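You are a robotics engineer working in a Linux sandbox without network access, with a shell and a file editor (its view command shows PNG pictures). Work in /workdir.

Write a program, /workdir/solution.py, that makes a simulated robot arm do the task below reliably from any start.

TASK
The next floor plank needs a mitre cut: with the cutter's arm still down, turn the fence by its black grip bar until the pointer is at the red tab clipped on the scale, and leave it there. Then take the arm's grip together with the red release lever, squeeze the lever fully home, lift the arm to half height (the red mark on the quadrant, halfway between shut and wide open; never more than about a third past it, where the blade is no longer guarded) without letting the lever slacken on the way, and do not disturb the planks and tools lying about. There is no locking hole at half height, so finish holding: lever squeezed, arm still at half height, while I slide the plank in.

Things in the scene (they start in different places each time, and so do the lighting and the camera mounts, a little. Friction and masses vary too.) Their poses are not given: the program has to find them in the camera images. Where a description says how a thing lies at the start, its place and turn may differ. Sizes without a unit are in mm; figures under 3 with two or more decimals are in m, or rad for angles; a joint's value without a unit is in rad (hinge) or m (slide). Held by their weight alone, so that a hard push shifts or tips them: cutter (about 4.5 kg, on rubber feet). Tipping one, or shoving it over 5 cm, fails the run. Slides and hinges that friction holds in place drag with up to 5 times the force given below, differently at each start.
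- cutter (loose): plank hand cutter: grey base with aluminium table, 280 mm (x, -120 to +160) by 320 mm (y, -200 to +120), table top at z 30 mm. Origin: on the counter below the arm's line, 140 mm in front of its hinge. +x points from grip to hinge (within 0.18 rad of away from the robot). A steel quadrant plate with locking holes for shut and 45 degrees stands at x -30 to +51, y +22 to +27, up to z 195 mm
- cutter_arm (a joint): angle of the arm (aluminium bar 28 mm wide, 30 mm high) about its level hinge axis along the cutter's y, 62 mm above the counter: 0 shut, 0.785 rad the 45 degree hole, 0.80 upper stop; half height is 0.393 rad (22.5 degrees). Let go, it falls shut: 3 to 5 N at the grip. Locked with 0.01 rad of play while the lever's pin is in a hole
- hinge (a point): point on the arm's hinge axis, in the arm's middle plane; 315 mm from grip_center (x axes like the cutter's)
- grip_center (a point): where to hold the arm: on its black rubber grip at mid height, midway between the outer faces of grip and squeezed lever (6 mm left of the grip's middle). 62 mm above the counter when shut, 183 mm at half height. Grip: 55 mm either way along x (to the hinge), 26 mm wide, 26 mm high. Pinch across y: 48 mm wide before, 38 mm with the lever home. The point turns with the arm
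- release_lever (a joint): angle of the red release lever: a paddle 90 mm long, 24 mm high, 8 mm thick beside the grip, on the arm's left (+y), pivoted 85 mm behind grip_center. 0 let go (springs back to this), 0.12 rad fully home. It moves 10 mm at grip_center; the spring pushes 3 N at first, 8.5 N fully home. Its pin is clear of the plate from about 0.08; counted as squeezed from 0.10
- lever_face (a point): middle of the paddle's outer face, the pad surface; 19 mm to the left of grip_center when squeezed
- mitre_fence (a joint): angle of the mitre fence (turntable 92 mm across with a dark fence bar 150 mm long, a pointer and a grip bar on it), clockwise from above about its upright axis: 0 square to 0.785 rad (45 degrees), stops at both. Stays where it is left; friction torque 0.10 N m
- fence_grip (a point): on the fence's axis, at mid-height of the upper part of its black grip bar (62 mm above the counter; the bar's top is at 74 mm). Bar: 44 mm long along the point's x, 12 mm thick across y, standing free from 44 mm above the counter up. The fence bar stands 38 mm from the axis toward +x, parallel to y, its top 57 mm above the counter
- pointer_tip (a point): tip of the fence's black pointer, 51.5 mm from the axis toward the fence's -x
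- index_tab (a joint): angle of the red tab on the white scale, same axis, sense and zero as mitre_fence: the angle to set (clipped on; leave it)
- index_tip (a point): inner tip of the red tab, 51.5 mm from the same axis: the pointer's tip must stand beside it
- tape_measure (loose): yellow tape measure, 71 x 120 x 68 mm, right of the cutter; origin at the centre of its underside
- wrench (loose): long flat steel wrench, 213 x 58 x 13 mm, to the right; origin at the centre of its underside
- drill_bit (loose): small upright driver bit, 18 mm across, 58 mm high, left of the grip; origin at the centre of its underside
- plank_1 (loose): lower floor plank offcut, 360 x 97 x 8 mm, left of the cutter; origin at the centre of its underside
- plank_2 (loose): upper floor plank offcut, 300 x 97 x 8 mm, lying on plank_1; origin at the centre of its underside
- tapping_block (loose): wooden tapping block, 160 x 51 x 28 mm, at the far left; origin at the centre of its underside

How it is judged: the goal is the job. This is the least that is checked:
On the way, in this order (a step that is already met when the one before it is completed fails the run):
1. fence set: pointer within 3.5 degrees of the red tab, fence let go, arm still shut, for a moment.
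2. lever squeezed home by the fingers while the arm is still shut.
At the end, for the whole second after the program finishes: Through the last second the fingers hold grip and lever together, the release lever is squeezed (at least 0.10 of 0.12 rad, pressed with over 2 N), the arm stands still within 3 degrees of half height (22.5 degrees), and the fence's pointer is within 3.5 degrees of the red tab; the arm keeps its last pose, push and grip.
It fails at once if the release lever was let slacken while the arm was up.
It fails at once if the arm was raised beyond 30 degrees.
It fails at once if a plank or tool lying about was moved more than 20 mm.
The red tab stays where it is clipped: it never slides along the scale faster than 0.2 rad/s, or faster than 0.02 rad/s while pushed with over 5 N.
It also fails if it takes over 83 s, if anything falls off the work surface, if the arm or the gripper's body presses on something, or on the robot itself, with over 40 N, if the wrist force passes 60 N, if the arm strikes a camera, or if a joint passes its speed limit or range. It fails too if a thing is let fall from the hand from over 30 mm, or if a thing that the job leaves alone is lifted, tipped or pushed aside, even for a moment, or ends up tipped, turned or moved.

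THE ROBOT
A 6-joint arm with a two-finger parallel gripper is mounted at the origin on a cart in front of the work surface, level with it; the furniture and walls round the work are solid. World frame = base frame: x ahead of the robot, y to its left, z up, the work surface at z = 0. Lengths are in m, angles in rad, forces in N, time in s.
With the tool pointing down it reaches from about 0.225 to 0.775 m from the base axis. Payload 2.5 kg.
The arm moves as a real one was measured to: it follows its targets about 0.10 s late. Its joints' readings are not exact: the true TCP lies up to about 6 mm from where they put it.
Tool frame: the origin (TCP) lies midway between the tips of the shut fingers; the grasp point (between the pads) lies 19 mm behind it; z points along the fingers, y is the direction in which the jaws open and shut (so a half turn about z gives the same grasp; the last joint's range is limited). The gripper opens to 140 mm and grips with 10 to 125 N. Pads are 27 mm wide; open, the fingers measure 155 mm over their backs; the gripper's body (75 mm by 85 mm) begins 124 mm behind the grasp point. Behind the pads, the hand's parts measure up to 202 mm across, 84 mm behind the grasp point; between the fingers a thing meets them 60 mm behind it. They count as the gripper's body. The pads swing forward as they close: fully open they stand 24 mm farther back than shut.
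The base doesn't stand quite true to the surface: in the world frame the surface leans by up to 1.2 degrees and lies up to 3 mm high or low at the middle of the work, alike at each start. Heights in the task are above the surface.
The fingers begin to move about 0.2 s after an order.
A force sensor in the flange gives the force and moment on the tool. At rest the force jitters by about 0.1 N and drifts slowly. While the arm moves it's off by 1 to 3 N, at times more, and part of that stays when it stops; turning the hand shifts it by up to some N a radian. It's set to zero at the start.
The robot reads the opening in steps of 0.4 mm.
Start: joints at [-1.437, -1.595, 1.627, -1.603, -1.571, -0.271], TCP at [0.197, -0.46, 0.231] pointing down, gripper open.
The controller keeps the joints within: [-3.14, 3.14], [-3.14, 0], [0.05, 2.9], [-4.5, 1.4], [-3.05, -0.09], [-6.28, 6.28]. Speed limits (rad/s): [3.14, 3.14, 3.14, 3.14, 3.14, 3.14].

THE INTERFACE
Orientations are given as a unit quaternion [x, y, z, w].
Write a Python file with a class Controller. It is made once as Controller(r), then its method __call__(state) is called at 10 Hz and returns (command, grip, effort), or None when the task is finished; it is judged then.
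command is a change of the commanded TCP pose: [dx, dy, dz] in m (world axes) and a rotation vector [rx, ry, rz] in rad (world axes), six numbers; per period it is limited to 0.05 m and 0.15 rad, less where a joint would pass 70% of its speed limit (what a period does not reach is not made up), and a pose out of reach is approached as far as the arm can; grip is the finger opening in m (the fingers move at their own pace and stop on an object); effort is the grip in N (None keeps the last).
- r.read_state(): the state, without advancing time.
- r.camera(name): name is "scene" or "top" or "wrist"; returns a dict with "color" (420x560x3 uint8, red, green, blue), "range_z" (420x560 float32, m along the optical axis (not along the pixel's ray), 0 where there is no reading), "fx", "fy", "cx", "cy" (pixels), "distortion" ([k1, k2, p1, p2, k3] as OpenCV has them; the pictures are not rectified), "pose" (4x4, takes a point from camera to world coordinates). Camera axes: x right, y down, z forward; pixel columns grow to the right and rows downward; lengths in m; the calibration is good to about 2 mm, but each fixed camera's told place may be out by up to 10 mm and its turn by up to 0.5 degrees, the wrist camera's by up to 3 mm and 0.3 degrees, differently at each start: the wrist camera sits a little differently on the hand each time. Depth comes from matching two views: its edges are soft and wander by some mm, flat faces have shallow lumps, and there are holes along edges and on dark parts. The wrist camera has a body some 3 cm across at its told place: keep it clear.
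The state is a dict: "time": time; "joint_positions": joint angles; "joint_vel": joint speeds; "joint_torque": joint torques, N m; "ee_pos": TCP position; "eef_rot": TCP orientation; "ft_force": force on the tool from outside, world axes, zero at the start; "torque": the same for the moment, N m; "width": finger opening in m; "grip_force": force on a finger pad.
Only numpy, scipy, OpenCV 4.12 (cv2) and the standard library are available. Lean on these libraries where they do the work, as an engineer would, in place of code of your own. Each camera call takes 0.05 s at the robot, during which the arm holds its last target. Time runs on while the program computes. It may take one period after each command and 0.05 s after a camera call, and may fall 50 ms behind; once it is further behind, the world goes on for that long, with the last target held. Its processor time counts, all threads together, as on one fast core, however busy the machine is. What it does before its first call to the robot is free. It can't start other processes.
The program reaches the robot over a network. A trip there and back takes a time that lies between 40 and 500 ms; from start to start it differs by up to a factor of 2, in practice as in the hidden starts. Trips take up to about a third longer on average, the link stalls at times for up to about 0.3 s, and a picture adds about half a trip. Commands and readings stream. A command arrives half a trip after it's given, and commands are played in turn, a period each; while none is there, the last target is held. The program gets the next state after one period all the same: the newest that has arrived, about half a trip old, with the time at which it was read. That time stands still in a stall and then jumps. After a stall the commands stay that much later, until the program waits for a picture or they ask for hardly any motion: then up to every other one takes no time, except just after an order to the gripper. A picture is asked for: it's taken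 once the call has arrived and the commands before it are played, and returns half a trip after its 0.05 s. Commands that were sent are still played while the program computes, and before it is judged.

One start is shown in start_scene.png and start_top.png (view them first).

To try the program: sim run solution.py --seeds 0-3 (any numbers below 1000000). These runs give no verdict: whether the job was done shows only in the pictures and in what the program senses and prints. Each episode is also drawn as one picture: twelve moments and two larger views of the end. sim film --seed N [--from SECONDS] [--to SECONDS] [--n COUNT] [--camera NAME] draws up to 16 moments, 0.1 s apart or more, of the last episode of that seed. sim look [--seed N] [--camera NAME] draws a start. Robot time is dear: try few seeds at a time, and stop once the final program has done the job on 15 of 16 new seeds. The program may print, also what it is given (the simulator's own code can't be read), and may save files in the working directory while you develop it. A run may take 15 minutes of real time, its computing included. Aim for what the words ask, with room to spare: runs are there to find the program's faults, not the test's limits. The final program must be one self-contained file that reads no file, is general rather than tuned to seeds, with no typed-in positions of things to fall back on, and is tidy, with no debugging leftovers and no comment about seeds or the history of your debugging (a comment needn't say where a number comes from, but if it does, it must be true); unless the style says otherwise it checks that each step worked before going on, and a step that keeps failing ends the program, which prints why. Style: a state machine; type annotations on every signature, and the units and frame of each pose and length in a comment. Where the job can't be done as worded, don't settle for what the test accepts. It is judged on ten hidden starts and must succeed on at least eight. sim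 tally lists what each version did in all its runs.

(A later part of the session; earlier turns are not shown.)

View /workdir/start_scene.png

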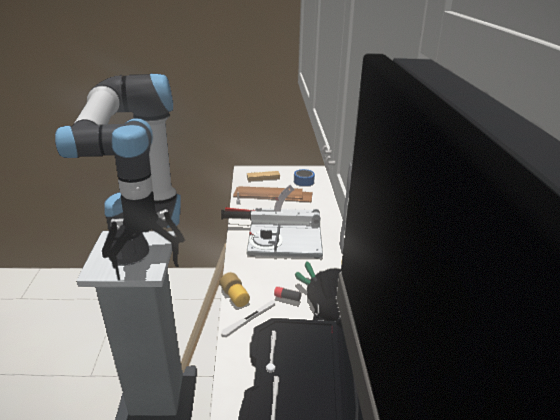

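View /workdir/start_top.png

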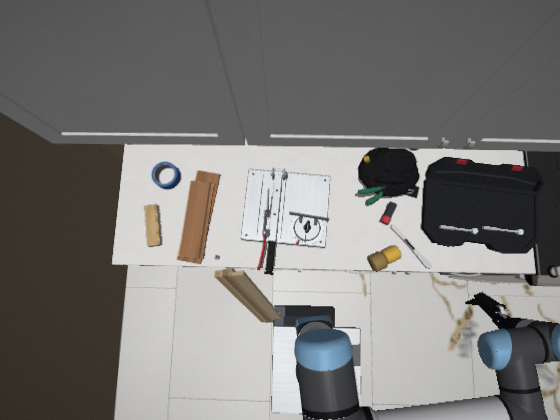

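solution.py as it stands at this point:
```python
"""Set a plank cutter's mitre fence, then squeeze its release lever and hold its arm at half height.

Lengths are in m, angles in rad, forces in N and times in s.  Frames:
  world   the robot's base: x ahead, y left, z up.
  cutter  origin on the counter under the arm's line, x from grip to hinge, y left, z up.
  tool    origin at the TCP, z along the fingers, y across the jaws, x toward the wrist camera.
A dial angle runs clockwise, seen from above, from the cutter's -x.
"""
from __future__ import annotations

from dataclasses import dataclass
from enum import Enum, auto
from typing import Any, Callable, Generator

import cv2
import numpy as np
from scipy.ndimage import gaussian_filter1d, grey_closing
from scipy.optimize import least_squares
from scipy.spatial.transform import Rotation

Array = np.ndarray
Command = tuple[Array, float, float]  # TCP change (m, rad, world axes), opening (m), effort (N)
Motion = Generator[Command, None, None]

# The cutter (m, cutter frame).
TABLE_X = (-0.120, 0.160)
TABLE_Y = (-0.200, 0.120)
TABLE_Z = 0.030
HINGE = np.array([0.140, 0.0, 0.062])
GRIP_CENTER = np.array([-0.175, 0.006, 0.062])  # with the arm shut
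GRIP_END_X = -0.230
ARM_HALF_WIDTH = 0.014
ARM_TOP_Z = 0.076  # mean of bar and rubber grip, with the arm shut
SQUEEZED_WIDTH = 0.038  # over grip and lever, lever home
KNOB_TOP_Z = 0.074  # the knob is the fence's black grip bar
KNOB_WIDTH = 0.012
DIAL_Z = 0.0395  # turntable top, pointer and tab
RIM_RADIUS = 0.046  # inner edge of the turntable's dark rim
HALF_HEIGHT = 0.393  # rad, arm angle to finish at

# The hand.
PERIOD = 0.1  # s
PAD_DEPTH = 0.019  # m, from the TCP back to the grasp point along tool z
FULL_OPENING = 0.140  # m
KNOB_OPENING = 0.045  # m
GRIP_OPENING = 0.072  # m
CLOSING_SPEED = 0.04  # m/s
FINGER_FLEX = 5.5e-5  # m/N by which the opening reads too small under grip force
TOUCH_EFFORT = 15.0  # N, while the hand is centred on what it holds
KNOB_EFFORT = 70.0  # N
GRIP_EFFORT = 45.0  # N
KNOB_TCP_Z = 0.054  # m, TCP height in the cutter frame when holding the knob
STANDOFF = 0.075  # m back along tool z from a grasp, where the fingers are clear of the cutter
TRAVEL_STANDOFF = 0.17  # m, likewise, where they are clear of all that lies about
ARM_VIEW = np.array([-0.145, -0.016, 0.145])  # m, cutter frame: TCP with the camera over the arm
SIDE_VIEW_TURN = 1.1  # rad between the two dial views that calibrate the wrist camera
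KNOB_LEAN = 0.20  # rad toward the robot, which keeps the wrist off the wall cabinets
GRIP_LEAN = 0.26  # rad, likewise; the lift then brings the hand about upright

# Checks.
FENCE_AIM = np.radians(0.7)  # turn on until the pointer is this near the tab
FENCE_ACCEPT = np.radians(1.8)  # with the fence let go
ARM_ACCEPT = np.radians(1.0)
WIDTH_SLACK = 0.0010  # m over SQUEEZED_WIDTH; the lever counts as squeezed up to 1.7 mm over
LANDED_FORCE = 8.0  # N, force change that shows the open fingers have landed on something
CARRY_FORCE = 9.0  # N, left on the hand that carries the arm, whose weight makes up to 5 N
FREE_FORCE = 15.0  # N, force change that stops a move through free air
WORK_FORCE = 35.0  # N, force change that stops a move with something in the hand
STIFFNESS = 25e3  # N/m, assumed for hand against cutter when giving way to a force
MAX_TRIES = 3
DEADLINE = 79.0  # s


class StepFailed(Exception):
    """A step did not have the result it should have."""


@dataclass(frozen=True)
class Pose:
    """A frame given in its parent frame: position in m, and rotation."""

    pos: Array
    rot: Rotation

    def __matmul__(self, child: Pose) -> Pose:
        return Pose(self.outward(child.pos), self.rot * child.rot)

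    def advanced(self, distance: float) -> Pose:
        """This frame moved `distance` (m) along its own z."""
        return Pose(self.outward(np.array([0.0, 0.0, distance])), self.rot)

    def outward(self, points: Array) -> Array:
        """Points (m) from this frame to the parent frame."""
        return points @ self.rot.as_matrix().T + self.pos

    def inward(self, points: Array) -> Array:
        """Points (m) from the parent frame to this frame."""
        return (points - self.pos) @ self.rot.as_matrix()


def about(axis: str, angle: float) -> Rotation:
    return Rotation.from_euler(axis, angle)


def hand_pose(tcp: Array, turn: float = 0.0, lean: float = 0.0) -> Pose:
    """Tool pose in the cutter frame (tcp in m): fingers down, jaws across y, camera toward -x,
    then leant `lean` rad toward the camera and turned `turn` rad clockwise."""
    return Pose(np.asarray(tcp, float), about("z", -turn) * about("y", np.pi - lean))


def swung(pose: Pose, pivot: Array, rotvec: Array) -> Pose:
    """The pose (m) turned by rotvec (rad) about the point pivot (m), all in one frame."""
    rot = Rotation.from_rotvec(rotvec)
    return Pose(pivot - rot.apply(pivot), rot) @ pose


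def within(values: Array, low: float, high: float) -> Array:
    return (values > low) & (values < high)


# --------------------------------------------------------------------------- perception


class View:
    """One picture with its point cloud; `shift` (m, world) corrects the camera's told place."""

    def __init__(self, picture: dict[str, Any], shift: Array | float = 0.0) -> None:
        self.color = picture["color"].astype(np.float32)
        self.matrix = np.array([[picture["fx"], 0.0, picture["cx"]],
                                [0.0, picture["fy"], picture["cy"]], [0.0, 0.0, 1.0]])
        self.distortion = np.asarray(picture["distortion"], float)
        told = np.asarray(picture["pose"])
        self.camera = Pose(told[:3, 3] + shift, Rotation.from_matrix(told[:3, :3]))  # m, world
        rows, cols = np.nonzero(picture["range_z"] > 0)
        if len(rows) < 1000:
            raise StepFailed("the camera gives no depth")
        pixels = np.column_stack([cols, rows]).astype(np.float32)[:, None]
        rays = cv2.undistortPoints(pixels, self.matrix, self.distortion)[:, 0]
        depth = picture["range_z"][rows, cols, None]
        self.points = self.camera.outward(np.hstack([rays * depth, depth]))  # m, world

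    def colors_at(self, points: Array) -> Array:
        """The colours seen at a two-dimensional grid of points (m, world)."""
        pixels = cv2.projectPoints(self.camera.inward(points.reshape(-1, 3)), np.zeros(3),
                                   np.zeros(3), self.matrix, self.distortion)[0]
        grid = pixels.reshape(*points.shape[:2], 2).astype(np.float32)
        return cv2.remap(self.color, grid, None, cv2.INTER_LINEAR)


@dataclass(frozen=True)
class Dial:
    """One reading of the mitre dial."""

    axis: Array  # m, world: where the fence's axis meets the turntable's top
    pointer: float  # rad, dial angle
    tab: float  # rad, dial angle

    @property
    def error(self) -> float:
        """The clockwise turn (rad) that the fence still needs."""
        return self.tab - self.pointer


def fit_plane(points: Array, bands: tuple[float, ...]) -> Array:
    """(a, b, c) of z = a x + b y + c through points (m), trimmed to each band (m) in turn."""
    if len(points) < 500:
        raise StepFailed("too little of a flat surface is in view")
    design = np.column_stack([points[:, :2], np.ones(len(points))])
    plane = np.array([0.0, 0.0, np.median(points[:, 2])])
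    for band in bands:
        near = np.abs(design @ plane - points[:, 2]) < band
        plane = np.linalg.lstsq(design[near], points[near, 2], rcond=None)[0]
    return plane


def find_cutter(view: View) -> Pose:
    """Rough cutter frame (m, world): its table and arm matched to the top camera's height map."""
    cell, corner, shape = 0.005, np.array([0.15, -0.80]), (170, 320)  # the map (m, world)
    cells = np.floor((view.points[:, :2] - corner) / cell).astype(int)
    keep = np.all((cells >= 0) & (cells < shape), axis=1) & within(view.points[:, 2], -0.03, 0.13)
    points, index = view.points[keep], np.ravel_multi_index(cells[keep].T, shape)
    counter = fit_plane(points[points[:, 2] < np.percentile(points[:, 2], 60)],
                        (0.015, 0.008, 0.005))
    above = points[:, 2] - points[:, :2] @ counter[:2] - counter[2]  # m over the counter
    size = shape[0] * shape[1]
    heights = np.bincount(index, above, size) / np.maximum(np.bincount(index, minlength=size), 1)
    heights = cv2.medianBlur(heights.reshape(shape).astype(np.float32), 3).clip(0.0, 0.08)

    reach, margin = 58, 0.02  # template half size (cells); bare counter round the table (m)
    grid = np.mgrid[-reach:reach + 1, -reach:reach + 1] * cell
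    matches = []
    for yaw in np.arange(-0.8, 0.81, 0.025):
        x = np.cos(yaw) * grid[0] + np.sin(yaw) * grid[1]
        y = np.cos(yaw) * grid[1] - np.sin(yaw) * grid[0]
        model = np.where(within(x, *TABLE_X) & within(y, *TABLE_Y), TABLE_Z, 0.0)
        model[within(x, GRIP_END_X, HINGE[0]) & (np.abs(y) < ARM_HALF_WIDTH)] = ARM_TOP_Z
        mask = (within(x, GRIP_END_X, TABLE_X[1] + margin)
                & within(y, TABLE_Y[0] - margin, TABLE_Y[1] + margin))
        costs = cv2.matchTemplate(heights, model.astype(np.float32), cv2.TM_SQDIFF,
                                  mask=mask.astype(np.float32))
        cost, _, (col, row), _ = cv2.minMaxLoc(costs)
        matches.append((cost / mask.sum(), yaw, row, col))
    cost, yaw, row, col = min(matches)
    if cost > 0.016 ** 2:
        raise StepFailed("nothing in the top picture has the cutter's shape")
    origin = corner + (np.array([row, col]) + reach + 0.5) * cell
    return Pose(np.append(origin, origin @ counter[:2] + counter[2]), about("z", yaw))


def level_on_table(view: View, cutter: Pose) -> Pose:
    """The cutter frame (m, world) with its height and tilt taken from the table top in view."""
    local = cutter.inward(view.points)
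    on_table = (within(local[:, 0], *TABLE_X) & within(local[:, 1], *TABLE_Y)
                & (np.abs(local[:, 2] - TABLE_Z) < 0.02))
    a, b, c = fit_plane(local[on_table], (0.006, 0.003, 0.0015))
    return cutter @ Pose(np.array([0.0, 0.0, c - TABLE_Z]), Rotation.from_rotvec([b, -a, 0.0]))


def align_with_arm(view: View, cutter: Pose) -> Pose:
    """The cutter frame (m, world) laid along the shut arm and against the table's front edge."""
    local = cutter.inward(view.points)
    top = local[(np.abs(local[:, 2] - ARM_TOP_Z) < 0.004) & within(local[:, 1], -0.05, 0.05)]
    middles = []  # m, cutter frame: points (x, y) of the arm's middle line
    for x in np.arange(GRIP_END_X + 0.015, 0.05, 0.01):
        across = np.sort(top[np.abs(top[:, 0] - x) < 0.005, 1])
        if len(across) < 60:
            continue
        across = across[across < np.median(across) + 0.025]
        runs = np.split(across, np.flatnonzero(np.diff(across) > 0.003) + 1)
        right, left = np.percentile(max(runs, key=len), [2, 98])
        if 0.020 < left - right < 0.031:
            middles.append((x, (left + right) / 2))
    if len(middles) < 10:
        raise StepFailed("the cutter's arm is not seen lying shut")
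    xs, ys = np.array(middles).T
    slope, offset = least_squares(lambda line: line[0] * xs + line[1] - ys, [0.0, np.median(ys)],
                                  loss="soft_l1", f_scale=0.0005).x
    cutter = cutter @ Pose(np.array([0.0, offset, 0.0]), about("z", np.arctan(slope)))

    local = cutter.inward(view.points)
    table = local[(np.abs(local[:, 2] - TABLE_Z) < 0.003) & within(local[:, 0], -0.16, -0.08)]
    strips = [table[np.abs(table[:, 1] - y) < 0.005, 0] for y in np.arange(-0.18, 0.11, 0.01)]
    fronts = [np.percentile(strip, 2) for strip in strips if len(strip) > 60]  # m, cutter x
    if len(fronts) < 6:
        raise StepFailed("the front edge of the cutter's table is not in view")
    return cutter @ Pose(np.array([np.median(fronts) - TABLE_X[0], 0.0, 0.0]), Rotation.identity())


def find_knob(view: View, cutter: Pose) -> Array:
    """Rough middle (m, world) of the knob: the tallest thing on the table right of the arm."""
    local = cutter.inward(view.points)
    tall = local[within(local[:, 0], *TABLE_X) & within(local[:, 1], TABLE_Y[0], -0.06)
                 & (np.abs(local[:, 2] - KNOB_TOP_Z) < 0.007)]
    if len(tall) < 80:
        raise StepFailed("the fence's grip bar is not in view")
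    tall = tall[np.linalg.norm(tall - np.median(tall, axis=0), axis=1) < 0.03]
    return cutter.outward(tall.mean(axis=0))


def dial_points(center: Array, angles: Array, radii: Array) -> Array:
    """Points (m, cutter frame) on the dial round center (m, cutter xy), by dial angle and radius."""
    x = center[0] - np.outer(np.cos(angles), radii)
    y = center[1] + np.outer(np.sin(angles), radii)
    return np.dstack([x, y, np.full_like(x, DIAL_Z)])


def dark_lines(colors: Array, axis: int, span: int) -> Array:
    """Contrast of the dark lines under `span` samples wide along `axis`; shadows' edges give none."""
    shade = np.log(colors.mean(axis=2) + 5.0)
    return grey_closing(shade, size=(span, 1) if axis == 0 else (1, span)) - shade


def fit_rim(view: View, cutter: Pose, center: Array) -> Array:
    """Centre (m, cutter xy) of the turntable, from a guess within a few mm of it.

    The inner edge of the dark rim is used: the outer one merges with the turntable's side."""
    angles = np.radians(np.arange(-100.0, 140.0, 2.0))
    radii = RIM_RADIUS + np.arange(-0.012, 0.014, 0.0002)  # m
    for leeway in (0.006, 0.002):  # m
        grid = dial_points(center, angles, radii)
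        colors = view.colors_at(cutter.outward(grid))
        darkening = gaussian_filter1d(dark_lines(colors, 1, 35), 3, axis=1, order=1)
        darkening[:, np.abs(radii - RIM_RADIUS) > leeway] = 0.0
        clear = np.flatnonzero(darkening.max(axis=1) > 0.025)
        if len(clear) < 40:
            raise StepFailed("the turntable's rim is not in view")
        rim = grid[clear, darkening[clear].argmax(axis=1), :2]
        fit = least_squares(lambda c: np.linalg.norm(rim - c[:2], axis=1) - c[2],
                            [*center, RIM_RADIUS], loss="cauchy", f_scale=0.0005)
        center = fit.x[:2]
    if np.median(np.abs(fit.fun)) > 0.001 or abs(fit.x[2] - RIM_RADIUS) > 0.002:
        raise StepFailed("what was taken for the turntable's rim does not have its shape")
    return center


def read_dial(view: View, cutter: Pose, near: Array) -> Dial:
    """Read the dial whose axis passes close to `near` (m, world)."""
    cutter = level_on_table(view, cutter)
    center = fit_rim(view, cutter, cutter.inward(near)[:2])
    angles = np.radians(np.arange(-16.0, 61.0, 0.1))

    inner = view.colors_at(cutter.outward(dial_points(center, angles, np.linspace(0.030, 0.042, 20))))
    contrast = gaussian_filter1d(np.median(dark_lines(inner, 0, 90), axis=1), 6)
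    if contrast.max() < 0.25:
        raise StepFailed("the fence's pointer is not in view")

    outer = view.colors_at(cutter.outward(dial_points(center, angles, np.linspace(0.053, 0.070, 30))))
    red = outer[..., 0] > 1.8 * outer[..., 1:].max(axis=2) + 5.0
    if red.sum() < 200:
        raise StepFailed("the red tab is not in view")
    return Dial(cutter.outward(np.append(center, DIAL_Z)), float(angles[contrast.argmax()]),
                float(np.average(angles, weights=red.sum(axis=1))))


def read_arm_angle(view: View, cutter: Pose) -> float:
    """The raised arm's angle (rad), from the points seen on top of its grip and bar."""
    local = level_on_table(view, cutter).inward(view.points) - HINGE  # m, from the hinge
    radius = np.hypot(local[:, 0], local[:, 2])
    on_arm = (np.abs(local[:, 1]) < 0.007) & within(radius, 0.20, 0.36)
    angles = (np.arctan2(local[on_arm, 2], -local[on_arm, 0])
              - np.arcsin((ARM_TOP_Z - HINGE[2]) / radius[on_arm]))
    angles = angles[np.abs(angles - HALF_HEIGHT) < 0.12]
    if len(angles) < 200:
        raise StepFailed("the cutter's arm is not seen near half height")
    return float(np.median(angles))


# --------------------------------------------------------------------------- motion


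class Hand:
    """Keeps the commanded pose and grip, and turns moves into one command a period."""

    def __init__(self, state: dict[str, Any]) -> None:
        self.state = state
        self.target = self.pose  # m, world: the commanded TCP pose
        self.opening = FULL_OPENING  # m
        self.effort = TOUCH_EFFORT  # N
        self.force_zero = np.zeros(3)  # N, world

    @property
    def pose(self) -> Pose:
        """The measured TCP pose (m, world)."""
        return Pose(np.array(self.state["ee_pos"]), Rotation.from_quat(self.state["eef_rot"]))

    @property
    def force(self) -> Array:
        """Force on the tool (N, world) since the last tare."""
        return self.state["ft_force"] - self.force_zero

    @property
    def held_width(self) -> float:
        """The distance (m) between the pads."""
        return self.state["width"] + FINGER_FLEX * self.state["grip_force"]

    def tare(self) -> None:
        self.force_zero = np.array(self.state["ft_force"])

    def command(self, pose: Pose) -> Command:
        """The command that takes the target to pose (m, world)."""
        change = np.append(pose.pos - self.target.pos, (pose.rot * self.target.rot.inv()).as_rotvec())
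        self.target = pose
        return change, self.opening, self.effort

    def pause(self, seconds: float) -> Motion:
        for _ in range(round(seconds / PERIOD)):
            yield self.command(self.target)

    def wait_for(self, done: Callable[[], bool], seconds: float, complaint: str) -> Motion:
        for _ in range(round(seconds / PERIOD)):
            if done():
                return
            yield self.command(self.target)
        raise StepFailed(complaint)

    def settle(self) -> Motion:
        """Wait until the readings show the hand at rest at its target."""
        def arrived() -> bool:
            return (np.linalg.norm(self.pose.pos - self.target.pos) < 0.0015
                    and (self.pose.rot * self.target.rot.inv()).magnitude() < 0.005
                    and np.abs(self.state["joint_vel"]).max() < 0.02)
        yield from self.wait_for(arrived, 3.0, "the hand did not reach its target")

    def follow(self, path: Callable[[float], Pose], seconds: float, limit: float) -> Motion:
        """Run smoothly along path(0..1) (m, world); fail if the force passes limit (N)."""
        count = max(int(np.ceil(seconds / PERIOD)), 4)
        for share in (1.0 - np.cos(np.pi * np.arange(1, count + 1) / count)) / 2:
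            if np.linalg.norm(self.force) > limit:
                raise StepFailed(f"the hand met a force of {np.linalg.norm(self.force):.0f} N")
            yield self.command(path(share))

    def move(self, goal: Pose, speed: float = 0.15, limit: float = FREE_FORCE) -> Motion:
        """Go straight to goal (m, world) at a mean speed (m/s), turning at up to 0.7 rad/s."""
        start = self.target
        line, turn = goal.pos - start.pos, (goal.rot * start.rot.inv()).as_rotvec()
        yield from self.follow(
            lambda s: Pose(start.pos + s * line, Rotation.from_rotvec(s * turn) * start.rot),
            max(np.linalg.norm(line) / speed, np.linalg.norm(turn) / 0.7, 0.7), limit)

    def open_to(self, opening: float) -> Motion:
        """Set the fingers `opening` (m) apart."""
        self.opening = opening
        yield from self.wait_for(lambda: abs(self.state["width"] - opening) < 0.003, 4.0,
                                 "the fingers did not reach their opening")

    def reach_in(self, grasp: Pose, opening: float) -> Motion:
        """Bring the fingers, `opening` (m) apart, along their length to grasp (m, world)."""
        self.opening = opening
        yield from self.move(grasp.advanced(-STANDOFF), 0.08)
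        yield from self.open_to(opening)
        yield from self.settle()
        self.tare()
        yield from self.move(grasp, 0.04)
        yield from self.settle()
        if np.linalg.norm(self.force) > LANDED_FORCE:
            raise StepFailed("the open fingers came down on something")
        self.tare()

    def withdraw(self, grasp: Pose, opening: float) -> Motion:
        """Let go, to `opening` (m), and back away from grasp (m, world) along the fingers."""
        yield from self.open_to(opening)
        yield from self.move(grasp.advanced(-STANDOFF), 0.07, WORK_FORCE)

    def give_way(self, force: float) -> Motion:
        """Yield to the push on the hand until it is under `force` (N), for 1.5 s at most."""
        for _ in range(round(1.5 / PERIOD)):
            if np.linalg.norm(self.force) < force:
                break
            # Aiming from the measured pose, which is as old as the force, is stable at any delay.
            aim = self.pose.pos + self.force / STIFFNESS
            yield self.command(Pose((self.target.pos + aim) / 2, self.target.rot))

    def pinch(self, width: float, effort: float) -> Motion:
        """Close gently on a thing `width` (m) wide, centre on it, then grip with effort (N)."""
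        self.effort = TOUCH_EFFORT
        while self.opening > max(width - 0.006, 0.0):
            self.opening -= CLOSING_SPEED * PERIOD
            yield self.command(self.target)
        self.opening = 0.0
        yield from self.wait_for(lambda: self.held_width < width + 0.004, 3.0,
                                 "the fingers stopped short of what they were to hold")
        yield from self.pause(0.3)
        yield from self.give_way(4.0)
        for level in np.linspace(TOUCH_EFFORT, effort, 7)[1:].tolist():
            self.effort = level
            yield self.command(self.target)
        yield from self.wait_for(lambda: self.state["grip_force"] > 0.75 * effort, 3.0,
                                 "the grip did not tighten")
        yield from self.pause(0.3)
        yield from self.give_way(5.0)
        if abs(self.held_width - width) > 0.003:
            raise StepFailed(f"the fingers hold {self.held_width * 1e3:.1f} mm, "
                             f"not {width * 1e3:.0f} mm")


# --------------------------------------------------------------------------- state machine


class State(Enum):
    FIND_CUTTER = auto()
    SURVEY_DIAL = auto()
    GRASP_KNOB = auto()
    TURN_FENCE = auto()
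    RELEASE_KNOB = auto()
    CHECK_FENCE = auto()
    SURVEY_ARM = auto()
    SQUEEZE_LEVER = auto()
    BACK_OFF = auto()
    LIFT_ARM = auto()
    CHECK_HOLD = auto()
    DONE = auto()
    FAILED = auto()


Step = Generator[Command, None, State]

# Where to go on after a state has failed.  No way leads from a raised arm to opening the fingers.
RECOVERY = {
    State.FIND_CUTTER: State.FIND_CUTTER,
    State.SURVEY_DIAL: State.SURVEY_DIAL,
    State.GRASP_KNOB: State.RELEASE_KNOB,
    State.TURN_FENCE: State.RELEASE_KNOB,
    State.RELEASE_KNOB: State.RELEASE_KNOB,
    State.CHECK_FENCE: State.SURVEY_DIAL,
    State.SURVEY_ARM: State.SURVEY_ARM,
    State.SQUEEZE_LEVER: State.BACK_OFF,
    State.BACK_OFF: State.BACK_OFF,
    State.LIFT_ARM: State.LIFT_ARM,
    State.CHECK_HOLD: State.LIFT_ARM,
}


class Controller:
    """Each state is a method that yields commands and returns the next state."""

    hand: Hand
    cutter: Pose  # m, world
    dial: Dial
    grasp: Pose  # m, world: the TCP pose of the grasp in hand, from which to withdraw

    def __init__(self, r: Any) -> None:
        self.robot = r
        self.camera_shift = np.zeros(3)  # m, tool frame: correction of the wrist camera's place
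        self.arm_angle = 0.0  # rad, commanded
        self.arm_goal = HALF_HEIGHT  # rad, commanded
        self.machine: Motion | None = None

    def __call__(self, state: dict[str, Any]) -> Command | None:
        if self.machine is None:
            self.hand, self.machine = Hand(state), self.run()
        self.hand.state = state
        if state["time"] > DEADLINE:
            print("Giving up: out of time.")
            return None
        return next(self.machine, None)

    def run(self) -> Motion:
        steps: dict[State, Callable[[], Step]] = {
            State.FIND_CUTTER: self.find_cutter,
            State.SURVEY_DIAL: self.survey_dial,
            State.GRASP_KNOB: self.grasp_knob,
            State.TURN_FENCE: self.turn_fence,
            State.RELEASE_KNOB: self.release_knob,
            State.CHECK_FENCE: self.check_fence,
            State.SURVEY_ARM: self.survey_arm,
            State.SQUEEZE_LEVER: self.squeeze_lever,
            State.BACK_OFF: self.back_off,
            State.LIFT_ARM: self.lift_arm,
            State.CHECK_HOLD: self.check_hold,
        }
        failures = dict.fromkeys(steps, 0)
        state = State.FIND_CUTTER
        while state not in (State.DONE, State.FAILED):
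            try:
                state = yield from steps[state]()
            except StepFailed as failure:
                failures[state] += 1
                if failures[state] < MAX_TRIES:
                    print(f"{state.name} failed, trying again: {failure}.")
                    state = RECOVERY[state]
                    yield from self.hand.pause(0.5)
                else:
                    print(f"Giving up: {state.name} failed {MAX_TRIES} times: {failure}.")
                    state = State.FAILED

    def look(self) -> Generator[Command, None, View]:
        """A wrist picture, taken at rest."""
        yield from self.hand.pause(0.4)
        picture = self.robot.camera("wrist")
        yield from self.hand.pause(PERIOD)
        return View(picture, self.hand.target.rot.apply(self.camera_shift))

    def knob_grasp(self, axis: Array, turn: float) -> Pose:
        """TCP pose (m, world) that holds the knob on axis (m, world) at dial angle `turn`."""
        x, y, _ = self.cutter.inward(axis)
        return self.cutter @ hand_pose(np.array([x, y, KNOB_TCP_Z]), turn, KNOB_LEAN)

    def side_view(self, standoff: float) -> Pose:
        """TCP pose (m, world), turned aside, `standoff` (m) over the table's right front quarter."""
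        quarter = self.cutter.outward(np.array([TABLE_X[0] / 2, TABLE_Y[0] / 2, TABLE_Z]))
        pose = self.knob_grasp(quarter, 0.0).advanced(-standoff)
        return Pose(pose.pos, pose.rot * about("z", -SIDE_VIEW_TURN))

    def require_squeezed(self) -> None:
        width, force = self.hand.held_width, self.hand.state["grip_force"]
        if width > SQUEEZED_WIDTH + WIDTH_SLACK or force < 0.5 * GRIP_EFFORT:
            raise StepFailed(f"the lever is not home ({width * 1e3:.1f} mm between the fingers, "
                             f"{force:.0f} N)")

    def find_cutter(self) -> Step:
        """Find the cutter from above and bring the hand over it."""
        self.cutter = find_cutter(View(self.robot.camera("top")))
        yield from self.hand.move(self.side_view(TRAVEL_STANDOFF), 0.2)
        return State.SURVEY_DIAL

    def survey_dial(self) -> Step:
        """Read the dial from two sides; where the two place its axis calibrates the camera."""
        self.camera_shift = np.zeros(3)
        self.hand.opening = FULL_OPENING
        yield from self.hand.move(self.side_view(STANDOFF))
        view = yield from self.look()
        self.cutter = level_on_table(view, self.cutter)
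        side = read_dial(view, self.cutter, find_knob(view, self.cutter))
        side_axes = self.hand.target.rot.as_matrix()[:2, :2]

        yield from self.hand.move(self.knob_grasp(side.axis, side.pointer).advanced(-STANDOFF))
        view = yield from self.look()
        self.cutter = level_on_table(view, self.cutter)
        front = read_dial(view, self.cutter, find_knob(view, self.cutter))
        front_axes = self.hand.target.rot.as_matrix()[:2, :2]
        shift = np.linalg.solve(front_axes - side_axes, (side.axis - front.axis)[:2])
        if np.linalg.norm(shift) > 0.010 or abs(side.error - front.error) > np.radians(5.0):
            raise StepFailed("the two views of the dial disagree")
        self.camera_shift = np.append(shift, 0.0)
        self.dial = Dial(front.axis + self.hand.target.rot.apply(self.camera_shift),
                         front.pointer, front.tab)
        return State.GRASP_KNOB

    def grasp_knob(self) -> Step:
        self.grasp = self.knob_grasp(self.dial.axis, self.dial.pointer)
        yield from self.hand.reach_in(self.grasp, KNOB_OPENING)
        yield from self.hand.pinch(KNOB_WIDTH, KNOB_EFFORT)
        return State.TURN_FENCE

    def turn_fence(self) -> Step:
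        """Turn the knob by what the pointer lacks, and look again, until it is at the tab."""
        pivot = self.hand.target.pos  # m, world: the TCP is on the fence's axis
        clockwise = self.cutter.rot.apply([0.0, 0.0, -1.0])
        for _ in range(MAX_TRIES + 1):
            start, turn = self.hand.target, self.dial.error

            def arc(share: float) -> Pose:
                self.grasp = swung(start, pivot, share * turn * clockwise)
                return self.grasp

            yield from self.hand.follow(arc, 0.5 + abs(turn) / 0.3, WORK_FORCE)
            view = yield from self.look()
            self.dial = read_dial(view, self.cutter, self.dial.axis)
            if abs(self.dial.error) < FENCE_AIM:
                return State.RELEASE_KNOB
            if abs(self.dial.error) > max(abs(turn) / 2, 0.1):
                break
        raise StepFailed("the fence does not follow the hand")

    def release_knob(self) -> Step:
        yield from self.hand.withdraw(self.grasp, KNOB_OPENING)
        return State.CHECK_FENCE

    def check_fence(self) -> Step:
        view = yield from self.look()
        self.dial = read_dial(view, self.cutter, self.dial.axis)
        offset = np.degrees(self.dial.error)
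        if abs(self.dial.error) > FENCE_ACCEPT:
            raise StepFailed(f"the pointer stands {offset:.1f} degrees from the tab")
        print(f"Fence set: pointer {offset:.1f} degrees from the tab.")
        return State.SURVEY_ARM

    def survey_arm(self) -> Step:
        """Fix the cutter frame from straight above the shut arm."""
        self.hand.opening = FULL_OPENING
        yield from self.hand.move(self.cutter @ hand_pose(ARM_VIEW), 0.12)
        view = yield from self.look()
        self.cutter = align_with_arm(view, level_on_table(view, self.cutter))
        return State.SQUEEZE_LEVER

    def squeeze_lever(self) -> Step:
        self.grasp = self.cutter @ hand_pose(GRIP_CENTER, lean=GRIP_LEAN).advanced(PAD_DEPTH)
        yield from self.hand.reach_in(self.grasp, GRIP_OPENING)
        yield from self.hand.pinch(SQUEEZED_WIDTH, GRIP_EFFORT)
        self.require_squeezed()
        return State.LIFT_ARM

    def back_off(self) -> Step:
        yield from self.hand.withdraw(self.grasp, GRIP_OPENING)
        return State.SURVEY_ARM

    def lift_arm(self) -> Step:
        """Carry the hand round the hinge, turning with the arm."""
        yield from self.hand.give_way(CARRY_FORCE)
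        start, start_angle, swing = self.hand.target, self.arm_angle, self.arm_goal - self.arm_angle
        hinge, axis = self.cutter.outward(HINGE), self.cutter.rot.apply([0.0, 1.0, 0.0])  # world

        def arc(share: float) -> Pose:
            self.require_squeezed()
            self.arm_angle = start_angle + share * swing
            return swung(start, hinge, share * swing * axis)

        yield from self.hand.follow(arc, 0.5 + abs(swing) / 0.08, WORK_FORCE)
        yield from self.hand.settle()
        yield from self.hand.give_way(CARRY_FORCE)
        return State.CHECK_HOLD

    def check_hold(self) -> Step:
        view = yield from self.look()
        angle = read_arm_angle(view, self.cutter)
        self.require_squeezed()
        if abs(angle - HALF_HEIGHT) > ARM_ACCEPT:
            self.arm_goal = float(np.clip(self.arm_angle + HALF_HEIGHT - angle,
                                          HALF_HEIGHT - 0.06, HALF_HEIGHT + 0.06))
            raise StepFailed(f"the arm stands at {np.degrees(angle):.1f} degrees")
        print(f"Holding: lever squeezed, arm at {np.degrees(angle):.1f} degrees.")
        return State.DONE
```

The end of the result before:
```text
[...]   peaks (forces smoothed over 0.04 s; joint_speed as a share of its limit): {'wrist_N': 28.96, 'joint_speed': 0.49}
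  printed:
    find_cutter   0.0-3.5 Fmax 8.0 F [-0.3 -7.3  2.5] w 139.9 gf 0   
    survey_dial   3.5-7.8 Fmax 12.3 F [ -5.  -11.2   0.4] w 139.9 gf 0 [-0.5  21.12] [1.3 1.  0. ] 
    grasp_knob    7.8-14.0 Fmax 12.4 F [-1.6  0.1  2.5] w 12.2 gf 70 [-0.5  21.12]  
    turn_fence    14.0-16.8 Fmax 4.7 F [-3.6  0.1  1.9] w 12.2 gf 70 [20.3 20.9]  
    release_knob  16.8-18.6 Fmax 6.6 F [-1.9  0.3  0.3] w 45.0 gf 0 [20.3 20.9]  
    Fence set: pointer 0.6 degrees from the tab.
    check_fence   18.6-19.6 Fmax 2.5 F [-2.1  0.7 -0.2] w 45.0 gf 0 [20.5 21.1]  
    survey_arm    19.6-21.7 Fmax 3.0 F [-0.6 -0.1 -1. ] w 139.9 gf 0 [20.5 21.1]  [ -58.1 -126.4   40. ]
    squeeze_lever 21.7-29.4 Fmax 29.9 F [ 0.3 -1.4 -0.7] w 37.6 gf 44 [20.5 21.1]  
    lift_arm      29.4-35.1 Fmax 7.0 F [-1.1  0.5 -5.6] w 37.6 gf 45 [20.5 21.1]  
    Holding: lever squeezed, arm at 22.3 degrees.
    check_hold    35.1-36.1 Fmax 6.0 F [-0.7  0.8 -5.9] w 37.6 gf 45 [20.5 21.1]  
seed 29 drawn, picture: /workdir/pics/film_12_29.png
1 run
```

```bash
cd /workdir; python3 - <<'E'
s=open('solution.py').read()
def rep(a,b):
    global s
    assert s.count(a)==1,(s.count(a),a)
    s=s.replace(a,b)
rep("WORK_FORCE = 35.0","TURN_DRIFT = 6.0  # N/rad by which turning the hand may shift the force reading\nWORK_FORCE = 35.0")
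rep("def move(self, goal: Pose, speed: float = 0.15, limit: float = FREE_FORCE)","def move(self, goal: Pose, speed: float, limit: float)")
rep('''    def open_to(''','''    def travel(self, goal: Pose, speed: float = 0.12) -> Motion:
        """Move through free air to goal (m, world) at speed (m/s); at rest there, tare."""
        turn = (goal.rot * self.target.rot.inv()).magnitude()
        yield from self.move(goal, speed, FREE_FORCE + TURN_DRIFT * turn)
        yield from self.settle()
        self.tare()

    def open_to(''')
rep('''        yield from self.move(grasp.advanced(-STANDOFF), 0.08)
        yield from self.open_to(opening)
        yield from self.settle()
        self.tare()
        yield from self.move(grasp, 0.04)
''','''        yield from self.travel(grasp.advanced(-STANDOFF), 0.08)
        yield from self.open_to(opening)
        yield from self.move(grasp, 0.04, FREE_FORCE)
''')
rep("0.07, WORK_FORCE)\n","0.07, WORK_FORCE)\n        yield from self.settle()\n        self.tare()\n")
s=s.replace("self.hand.move(","self.hand.travel(").replace("hand_pose(ARM_VIEW), 0.12)","hand_pose(ARM_VIEW))")
rep("pause(0.4)\n        picture","pause(0.3)\n        picture")
rep('''    hand: Hand
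''','''    hand: Hand
''')
rep('''    def __matmul__(self, child: Pose) -> Pose:
''','''    def __matmul__(self, child: Pose) -> Pose:
        """The pose `child` (m, this frame) in the parent frame."""
''')
rep('''def about(axis: str, angle: float) -> Rotation:
''','''def about(axis: str, angle: float) -> Rotation:
    """A turn of `angle` rad about a coordinate axis."""
''')
rep('''        self.machine: Motion | None = None
''','''        self.machine: Motion | None = None
''')
rep('''        pixels = np.column_stack([cols, rows])''','''        pixels = np.column_stack([cols, rows])''')
rep("    local = cutter.inward(view.points)\n    on_table","    local = cutter.inward(view.points)  # m, cutter frame\n    on_table")
rep("    local = cutter.inward(view.points)\n    top","    local = cutter.inward(view.points)  # m, cutter frame\n    top")
rep("    local = cutter.inward(view.points)\n    table","    local = cutter.inward(view.points)  # m, cutter frame\n    table")
rep("    local = cutter.inward(view.points)\n    tall","    local = cutter.inward(view.points)  # m, cutter frame\n    tall")
rep("reach + 0.5) * cell\n","reach + 0.5) * cell  # m, world xy\n")
rep("        shift = np.linalg.solve(front_axes - side_axes, (side.axis - front.axis)[:2])\n","        shift = np.linalg.solve(front_axes - side_axes, (side.axis - front.axis)[:2])  # m, tool xy\n")
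rep('''    inner = view.colors_at(cutter.outward(dial_points(center, angles, np.linspace(0.030, 0.042, 20))))
''','''    pointer_radii, tab_radii = np.linspace(0.030, 0.042, 20), np.linspace(0.053, 0.070, 30)  # m

    inner = view.colors_at(cutter.outward(dial_points(center, angles, pointer_radii)))
''')
rep("angles, np.linspace(0.053, 0.070, 30))))","angles, tab_radii)))")
rep("0.1))\n\n    pointer_radii","0.1))\n    pointer_radii")
rep("cutter.inward(near)[:2])\n","cutter.inward(near)[:2])  # m, cutter xy\n")
rep("cutter.rot.apply([0.0, 1.0, 0.0])  # world","cutter.rot.apply([0.0, 1.0, 0.0])  # m, world")
for n,d in dict(grasp_knob="Pinch the knob across its thickness.",release_knob="Let go of the knob and rise clear of it.",check_fence="With the fence let go, confirm that the pointer is at the tab.",squeeze_lever="Pinch grip and lever together, with the arm shut.",back_off="Let go of the shut arm, to try the grasp afresh.",check_hold="Confirm the arm's angle by sight; if it is off, aim the next lift to make up for it.").items():
    rep(f"    def {n}(self) -> Step:\n",f'    def {n}(self) -> Step:\n        """{d}"""\n')
rep('''        self.hand.opening = FULL_OPENING
        yield from self.hand.travel(self.cutter''','''        self.hand.opening = FULL_OPENING
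        yield from self.hand.travel(self.cutter''')
open('solution.py','w').write(s)
E
awk 'length>105{print FILENAME": "FNR": "length}' solution.py; sed -n '25,75p;300,640p' solution.py; sim run solution.py --seeds 100-103
```

```text
# The cutter (m, cutter frame).
TABLE_X = (-0.120, 0.160)
TABLE_Y = (-0.200, 0.120)
TABLE_Z = 0.030
HINGE = np.array([0.140, 0.0, 0.062])
GRIP_CENTER = np.array([-0.175, 0.006, 0.062])  # with the arm shut
GRIP_END_X = -0.230
ARM_HALF_WIDTH = 0.014
ARM_TOP_Z = 0.076  # mean of bar and rubber grip, with the arm shut
SQUEEZED_WIDTH = 0.038  # over grip and lever, lever home
KNOB_TOP_Z = 0.074  # the knob is the fence's black grip bar
KNOB_WIDTH = 0.012
DIAL_Z = 0.0395  # turntable top, pointer and tab
RIM_RADIUS = 0.046  # inner edge of the turntable's dark rim
HALF_HEIGHT = 0.393  # rad, arm angle to finish at

# The hand.
PERIOD = 0.1  # s
PAD_DEPTH = 0.019  # m, from the TCP back to the grasp point along tool z
FULL_OPENING = 0.140  # m
KNOB_OPENING = 0.045  # m
GRIP_OPENING = 0.072  # m
CLOSING_SPEED = 0.04  # m/s
FINGER_FLEX = 5.5e-5  # m/N by which the opening reads too small under grip force
TOUCH_EFFORT = 15.0  # N, while the hand is centred on what it holds
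KNOB_EFFORT = 70.0  # N
GRIP_EFFORT = 45.0  # N
KNOB_TCP_Z = 0.054  # m, TCP height in the cutter frame when holding the knob
STANDOFF = 0.075  # m back along tool z from a grasp, where the fingers are clear of the cutter
TRAVEL_STANDOFF = 0.17  # m, likewise, where they are clear of all that lies about
ARM_VIEW = np.array([-0.145, -0.016, 0.145])  # m, cutter frame: TCP with the camera over the arm
SIDE_VIEW_TURN = 1.1  # rad between the two dial views that calibrate the wrist camera
KNOB_LEAN = 0.20  # rad toward the robot, which keeps the wrist off the wall cabinets
GRIP_LEAN = 0.26  # rad, likewise; the lift then brings the hand about upright

# Checks.
FENCE_AIM = np.radians(0.7)  # turn on until the pointer is this near the tab
FENCE_ACCEPT = np.radians(1.8)  # with the fence let go
ARM_ACCEPT = np.radians(1.0)
WIDTH_SLACK = 0.0010  # m over SQUEEZED_WIDTH; the lever counts as squeezed up to 1.7 mm over
LANDED_FORCE = 8.0  # N, force change that shows the open fingers have landed on something
CARRY_FORCE = 9.0  # N, left on the hand that carries the arm, whose weight makes up to 5 N
FREE_FORCE = 15.0  # N, force change that stops a move through free air
TURN_DRIFT = 6.0  # N/rad by which turning the hand may shift the force reading
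WORK_FORCE = 35.0  # N, force change that stops a move with something in the hand
STIFFNESS = 25e3  # N/m, assumed for hand against cutter when giving way to a force
MAX_TRIES = 3
DEADLINE = 79.0  # s


class StepFailed(Exception):
    """Read the dial whose axis passes close to `near` (m, world)."""
    cutter = level_on_table(view, cutter)
    center = fit_rim(view, cutter, cutter.inward(near)[:2])  # m, cutter xy
    angles = np.radians(np.arange(-16.0, 61.0, 0.1))
    pointer_radii, tab_radii = np.linspace(0.030, 0.042, 20), np.linspace(0.053, 0.070, 30)  # m

    inner = view.colors_at(cutter.outward(dial_points(center, angles, pointer_radii)))
    contrast = gaussian_filter1d(np.median(dark_lines(inner, 0, 90), axis=1), 6)
    if contrast.max() < 0.25:
        raise StepFailed("the fence's pointer is not in view")

    outer = view.colors_at(cutter.outward(dial_points(center, angles, tab_radii)))
    red = outer[..., 0] > 1.8 * outer[..., 1:].max(axis=2) + 5.0
    if red.sum() < 200:
        raise StepFailed("the red tab is not in view")
    return Dial(cutter.outward(np.append(center, DIAL_Z)), float(angles[contrast.argmax()]),
                float(np.average(angles, weights=red.sum(axis=1))))


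def read_arm_angle(view: View, cutter: Pose) -> float:
    """The raised arm's angle (rad), from the points seen on top of its grip and bar."""
    local = level_on_table(view, cutter).inward(view.points) - HINGE  # m, from the hinge
    radius = np.hypot(local[:, 0], local[:, 2])
    on_arm = (np.abs(local[:, 1]) < 0.007) & within(radius, 0.20, 0.36)
    angles = (np.arctan2(local[on_arm, 2], -local[on_arm, 0])
              - np.arcsin((ARM_TOP_Z - HINGE[2]) / radius[on_arm]))
    angles = angles[np.abs(angles - HALF_HEIGHT) < 0.12]
    if len(angles) < 200:
        raise StepFailed("the cutter's arm is not seen near half height")
    return float(np.median(angles))


# --------------------------------------------------------------------------- motion


class Hand:
    """Keeps the commanded pose and grip, and turns moves into one command a period."""

    def __init__(self, state: dict[str, Any]) -> None:
        self.state = state
        self.target = self.pose  # m, world: the commanded TCP pose
        self.opening = FULL_OPENING  # m
        self.effort = TOUCH_EFFORT  # N
        self.force_zero = np.zeros(3)  # N, world

    @property
    def pose(self) -> Pose:
        """The measured TCP pose (m, world)."""
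        return Pose(np.array(self.state["ee_pos"]), Rotation.from_quat(self.state["eef_rot"]))

    @property
    def force(self) -> Array:
        """Force on the tool (N, world) since the last tare."""
        return self.state["ft_force"] - self.force_zero

    @property
    def held_width(self) -> float:
        """The distance (m) between the pads."""
        return self.state["width"] + FINGER_FLEX * self.state["grip_force"]

    def tare(self) -> None:
        self.force_zero = np.array(self.state["ft_force"])

    def command(self, pose: Pose) -> Command:
        """The command that takes the target to pose (m, world)."""
        change = np.append(pose.pos - self.target.pos, (pose.rot * self.target.rot.inv()).as_rotvec())
        self.target = pose
        return change, self.opening, self.effort

    def pause(self, seconds: float) -> Motion:
        for _ in range(round(seconds / PERIOD)):
            yield self.command(self.target)

    def wait_for(self, done: Callable[[], bool], seconds: float, complaint: str) -> Motion:
        for _ in range(round(seconds / PERIOD)):
            if done():
                return
            yield self.command(self.target)
        raise StepFailed(complaint)

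    def settle(self) -> Motion:
        """Wait until the readings show the hand at rest at its target."""
        def arrived() -> bool:
            return (np.linalg.norm(self.pose.pos - self.target.pos) < 0.0015
                    and (self.pose.rot * self.target.rot.inv()).magnitude() < 0.005
                    and np.abs(self.state["joint_vel"]).max() < 0.02)
        yield from self.wait_for(arrived, 3.0, "the hand did not reach its target")

    def follow(self, path: Callable[[float], Pose], seconds: float, limit: float) -> Motion:
        """Run smoothly along path(0..1) (m, world); fail if the force passes limit (N)."""
        count = max(int(np.ceil(seconds / PERIOD)), 4)
        for share in (1.0 - np.cos(np.pi * np.arange(1, count + 1) / count)) / 2:
            if np.linalg.norm(self.force) > limit:
                raise StepFailed(f"the hand met a force of {np.linalg.norm(self.force):.0f} N")
            yield self.command(path(share))

    def move(self, goal: Pose, speed: float, limit: float) -> Motion:
        """Go straight to goal (m, world) at a mean speed (m/s), turning at up to 0.7 rad/s."""
        start = self.target
        line, turn = goal.pos - start.pos, (goal.rot * start.rot.inv()).as_rotvec()
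        yield from self.follow(
            lambda s: Pose(start.pos + s * line, Rotation.from_rotvec(s * turn) * start.rot),
            max(np.linalg.norm(line) / speed, np.linalg.norm(turn) / 0.7, 0.7), limit)

    def travel(self, goal: Pose, speed: float = 0.12) -> Motion:
        """Move through free air to goal (m, world) at speed (m/s); at rest there, tare."""
        turn = (goal.rot * self.target.rot.inv()).magnitude()
        yield from self.move(goal, speed, FREE_FORCE + TURN_DRIFT * turn)
        yield from self.settle()
        self.tare()

    def open_to(self, opening: float) -> Motion:
        """Set the fingers `opening` (m) apart."""
        self.opening = opening
        yield from self.wait_for(lambda: abs(self.state["width"] - opening) < 0.003, 4.0,
                                 "the fingers did not reach their opening")

    def reach_in(self, grasp: Pose, opening: float) -> Motion:
        """Bring the fingers, `opening` (m) apart, along their length to grasp (m, world)."""
        self.opening = opening
        yield from self.travel(grasp.advanced(-STANDOFF), 0.08)
        yield from self.open_to(opening)
        yield from self.move(grasp, 0.04, FREE_FORCE)
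        yield from self.settle()
        if np.linalg.norm(self.force) > LANDED_FORCE:
            raise StepFailed("the open fingers came down on something")
        self.tare()

    def withdraw(self, grasp: Pose, opening: float) -> Motion:
        """Let go, to `opening` (m), and back away from grasp (m, world) along the fingers."""
        yield from self.open_to(opening)
        yield from self.move(grasp.advanced(-STANDOFF), 0.07, WORK_FORCE)
        yield from self.settle()
        self.tare()

    def give_way(self, force: float) -> Motion:
        """Yield to the push on the hand until it is under `force` (N), for 1.5 s at most."""
        for _ in range(round(1.5 / PERIOD)):
            if np.linalg.norm(self.force) < force:
                break
            # Aiming from the measured pose, which is as old as the force, is stable at any delay.
            aim = self.pose.pos + self.force / STIFFNESS
            yield self.command(Pose((self.target.pos + aim) / 2, self.target.rot))

    def pinch(self, width: float, effort: float) -> Motion:
        """Close gently on a thing `width` (m) wide, centre on it, then grip with effort (N)."""
        self.effort = TOUCH_EFFORT
        while self.opening > max(width - 0.006, 0.0):
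            self.opening -= CLOSING_SPEED * PERIOD
            yield self.command(self.target)
        self.opening = 0.0
        yield from self.wait_for(lambda: self.held_width < width + 0.004, 3.0,
                                 "the fingers stopped short of what they were to hold")
        yield from self.pause(0.3)
        yield from self.give_way(4.0)
        for level in np.linspace(TOUCH_EFFORT, effort, 7)[1:].tolist():
            self.effort = level
            yield self.command(self.target)
        yield from self.wait_for(lambda: self.state["grip_force"] > 0.75 * effort, 3.0,
                                 "the grip did not tighten")
        yield from self.pause(0.3)
        yield from self.give_way(5.0)
        if abs(self.held_width - width) > 0.003:
            raise StepFailed(f"the fingers hold {self.held_width * 1e3:.1f} mm, "
                             f"not {width * 1e3:.0f} mm")


# --------------------------------------------------------------------------- state machine


class State(Enum):
    FIND_CUTTER = auto()
    SURVEY_DIAL = auto()
    GRASP_KNOB = auto()
    TURN_FENCE = auto()
    RELEASE_KNOB = auto()
    CHECK_FENCE = auto()
    SURVEY_ARM = auto()
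    SQUEEZE_LEVER = auto()
    BACK_OFF = auto()
    LIFT_ARM = auto()
    CHECK_HOLD = auto()
    DONE = auto()
    FAILED = auto()


Step = Generator[Command, None, State]

# Where to go on after a state has failed.  No way leads from a raised arm to opening the fingers.
RECOVERY = {
    State.FIND_CUTTER: State.FIND_CUTTER,
    State.SURVEY_DIAL: State.SURVEY_DIAL,
    State.GRASP_KNOB: State.RELEASE_KNOB,
    State.TURN_FENCE: State.RELEASE_KNOB,
    State.RELEASE_KNOB: State.RELEASE_KNOB,
    State.CHECK_FENCE: State.SURVEY_DIAL,
    State.SURVEY_ARM: State.SURVEY_ARM,
    State.SQUEEZE_LEVER: State.BACK_OFF,
    State.BACK_OFF: State.BACK_OFF,
    State.LIFT_ARM: State.LIFT_ARM,
    State.CHECK_HOLD: State.LIFT_ARM,
}


class Controller:
    """Each state is a method that yields commands and returns the next state."""

    hand: Hand
    cutter: Pose  # m, world
    dial: Dial
    grasp: Pose  # m, world: the TCP pose of the grasp in hand, from which to withdraw

    def __init__(self, r: Any) -> None:
        self.robot = r
        self.camera_shift = np.zeros(3)  # m, tool frame: correction of the wrist camera's place
        self.arm_angle = 0.0  # rad, commanded
        self.arm_goal = HALF_HEIGHT  # rad, commanded
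        self.machine: Motion | None = None

    def __call__(self, state: dict[str, Any]) -> Command | None:
        if self.machine is None:
            self.hand, self.machine = Hand(state), self.run()
        self.hand.state = state
        if state["time"] > DEADLINE:
            print("Giving up: out of time.")
            return None
        return next(self.machine, None)

    def run(self) -> Motion:
        steps: dict[State, Callable[[], Step]] = {
            State.FIND_CUTTER: self.find_cutter,
            State.SURVEY_DIAL: self.survey_dial,
            State.GRASP_KNOB: self.grasp_knob,
            State.TURN_FENCE: self.turn_fence,
            State.RELEASE_KNOB: self.release_knob,
            State.CHECK_FENCE: self.check_fence,
            State.SURVEY_ARM: self.survey_arm,
            State.SQUEEZE_LEVER: self.squeeze_lever,
            State.BACK_OFF: self.back_off,
            State.LIFT_ARM: self.lift_arm,
            State.CHECK_HOLD: self.check_hold,
        }
        failures = dict.fromkeys(steps, 0)
        state = State.FIND_CUTTER
        while state not in (State.DONE, State.FAILED):
            try:
                state = yield from steps[state]()
            except StepFailed as failure:
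                failures[state] += 1
                if failures[state] < MAX_TRIES:
                    print(f"{state.name} failed, trying again: {failure}.")
                    state = RECOVERY[state]
                    yield from self.hand.pause(0.5)
                else:
                    print(f"Giving up: {state.name} failed {MAX_TRIES} times: {failure}.")
                    state = State.FAILED

    def look(self) -> Generator[Command, None, View]:
        """A wrist picture, taken at rest."""
        yield from self.hand.pause(0.3)
        picture = self.robot.camera("wrist")
        yield from self.hand.pause(PERIOD)
        return View(picture, self.hand.target.rot.apply(self.camera_shift))

    def knob_grasp(self, axis: Array, turn: float) -> Pose:
        """TCP pose (m, world) that holds the knob on axis (m, world) at dial angle `turn`."""
        x, y, _ = self.cutter.inward(axis)
        return self.cutter @ hand_pose(np.array([x, y, KNOB_TCP_Z]), turn, KNOB_LEAN)

    def side_view(self, standoff: float) -> Pose:
        """TCP pose (m, world), turned aside, `standoff` (m) over the table's right front quarter."""
        quarter = self.cutter.outward(np.array([TABLE_X[0] / 2, TABLE_Y[0] / 2, TABLE_Z]))
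        pose = self.knob_grasp(quarter, 0.0).advanced(-standoff)
        return Pose(pose.pos, pose.rot * about("z", -SIDE_VIEW_TURN))

    def require_squeezed(self) -> None:
        width, force = self.hand.held_width, self.hand.state["grip_force"]
        if width > SQUEEZED_WIDTH + WIDTH_SLACK or force < 0.5 * GRIP_EFFORT:
            raise StepFailed(f"the lever is not home ({width * 1e3:.1f} mm between the fingers, "
                             f"{force:.0f} N)")

    def find_cutter(self) -> Step:
        """Find the cutter from above and bring the hand over it."""
        self.cutter = find_cutter(View(self.robot.camera("top")))
        yield from self.hand.travel(self.side_view(TRAVEL_STANDOFF), 0.2)
        return State.SURVEY_DIAL

    def survey_dial(self) -> Step:
        """Read the dial from two sides; where the two place its axis calibrates the camera."""
        self.camera_shift = np.zeros(3)
        self.hand.opening = FULL_OPENING
        yield from self.hand.travel(self.side_view(STANDOFF))
        view = yield from self.look()
        self.cutter = level_on_table(view, self.cutter)
        side = read_dial(view, self.cutter, find_knob(view, self.cutter))
        side_axes = self.hand.target.rot.as_matrix()[:2, :2]

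        yield from self.hand.travel(self.knob_grasp(side.axis, side.pointer).advanced(-STANDOFF))
        view = yield from self.look()
        self.cutter = level_on_table(view, self.cutter)
        front = read_dial(view, self.cutter, find_knob(view, self.cutter))
        front_axes = self.hand.target.rot.as_matrix()[:2, :2]
        shift = np.linalg.solve(front_axes - side_axes, (side.axis - front.axis)[:2])  # m, tool xy
        if np.linalg.norm(shift) > 0.010 or abs(side.error - front.error) > np.radians(5.0):
            raise StepFailed("the two views of the dial disagree")
        self.camera_shift = np.append(shift, 0.0)
        self.dial = Dial(front.axis + self.hand.target.rot.apply(self.camera_shift),
                         front.pointer, front.tab)
        return State.GRASP_KNOB

    def grasp_knob(self) -> Step:
        """Pinch the knob across its thickness."""
        self.grasp = self.knob_grasp(self.dial.axis, self.dial.pointer)
        yield from self.hand.reach_in(self.grasp, KNOB_OPENING)
        yield from self.hand.pinch(KNOB_WIDTH, KNOB_EFFORT)
        return State.TURN_FENCE

    def turn_fence(self) -> Step:
        """Turn the knob by what the pointer lacks, and look again, until it is at the tab."""
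        pivot = self.hand.target.pos  # m, world: the TCP is on the fence's axis
        clockwise = self.cutter.rot.apply([0.0, 0.0, -1.0])
        for _ in range(MAX_TRIES + 1):
            start, turn = self.hand.target, self.dial.error

            def arc(share: float) -> Pose:
                self.grasp = swung(start, pivot, share * turn * clockwise)
                return self.grasp

            yield from self.hand.follow(arc, 0.5 + abs(turn) / 0.3, WORK_FORCE)
            view = yield from self.look()
            self.dial = read_dial(view, self.cutter, self.dial.axis)
            if abs(self.dial.error) < FENCE_AIM:
                return State.RELEASE_KNOB
            if abs(self.dial.error) > max(abs(turn) / 2, 0.1):
                break
        raise StepFailed("the fence does not follow the hand")

    def release_knob(self) -> Step:
        """Let go of the knob and rise clear of it."""
        yield from self.hand.withdraw(self.grasp, KNOB_OPENING)
        return State.CHECK_FENCE
seed 100: ran (36.66 s, 0.12 s of it while the program computed)
  peaks (forces smoothed over 0.04 s; joint_speed as a share of its limit): {'wrist_N': 25.39, 'joint_speed': 0.48}
  printed:
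    Fence set: pointer 0.4 degrees from the tab.
    Holding: lever squeezed, arm at 22.2 degrees.
seed 101: ran (42.03 s, 0.12 s of it while the program computed)
  peaks (forces smoothed over 0.04 s; joint_speed as a share of its limit): {'wrist_N': 18.56, 'joint_speed': 0.32}
  printed:
    Fence set: pointer -0.4 degrees from the tab.
    Holding: lever squeezed, arm at 22.0 degrees.
seed 102: ran (36.19 s, 0.12 s of it while the program computed)
  peaks (forces smoothed over 0.04 s; joint_speed as a share of its limit): {'wrist_N': 11.91, 'joint_speed': 0.33}
  printed:
    Fence set: pointer 0.3 degrees from the tab.
    Holding: lever squeezed, arm at 22.1 degrees.
seed 103: ran (40.67 s, 0.11 s of it while the program computed)
  peaks (forces smoothed over 0.04 s; joint_speed as a share of its limit): {'wrist_N': 15.46, 'joint_speed': 0.36}
  printed:
    SURVEY_DIAL failed, trying again: the red tab is not in view.
    Fence set: pointer 0.4 degrees from the tab.
    Holding: lever squeezed, arm at 22.1 degrees.
seed 100 drawn, picture: /workdir/pics/film_16_100.png
seed 101 drawn, picture: /workdir/pics/film_16_101.png
seed 102 drawn, picture: /workdir/pics/film_16_102.png
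seed 103 drawn, picture: /workdir/pics/film_16_103.png
4 run
```

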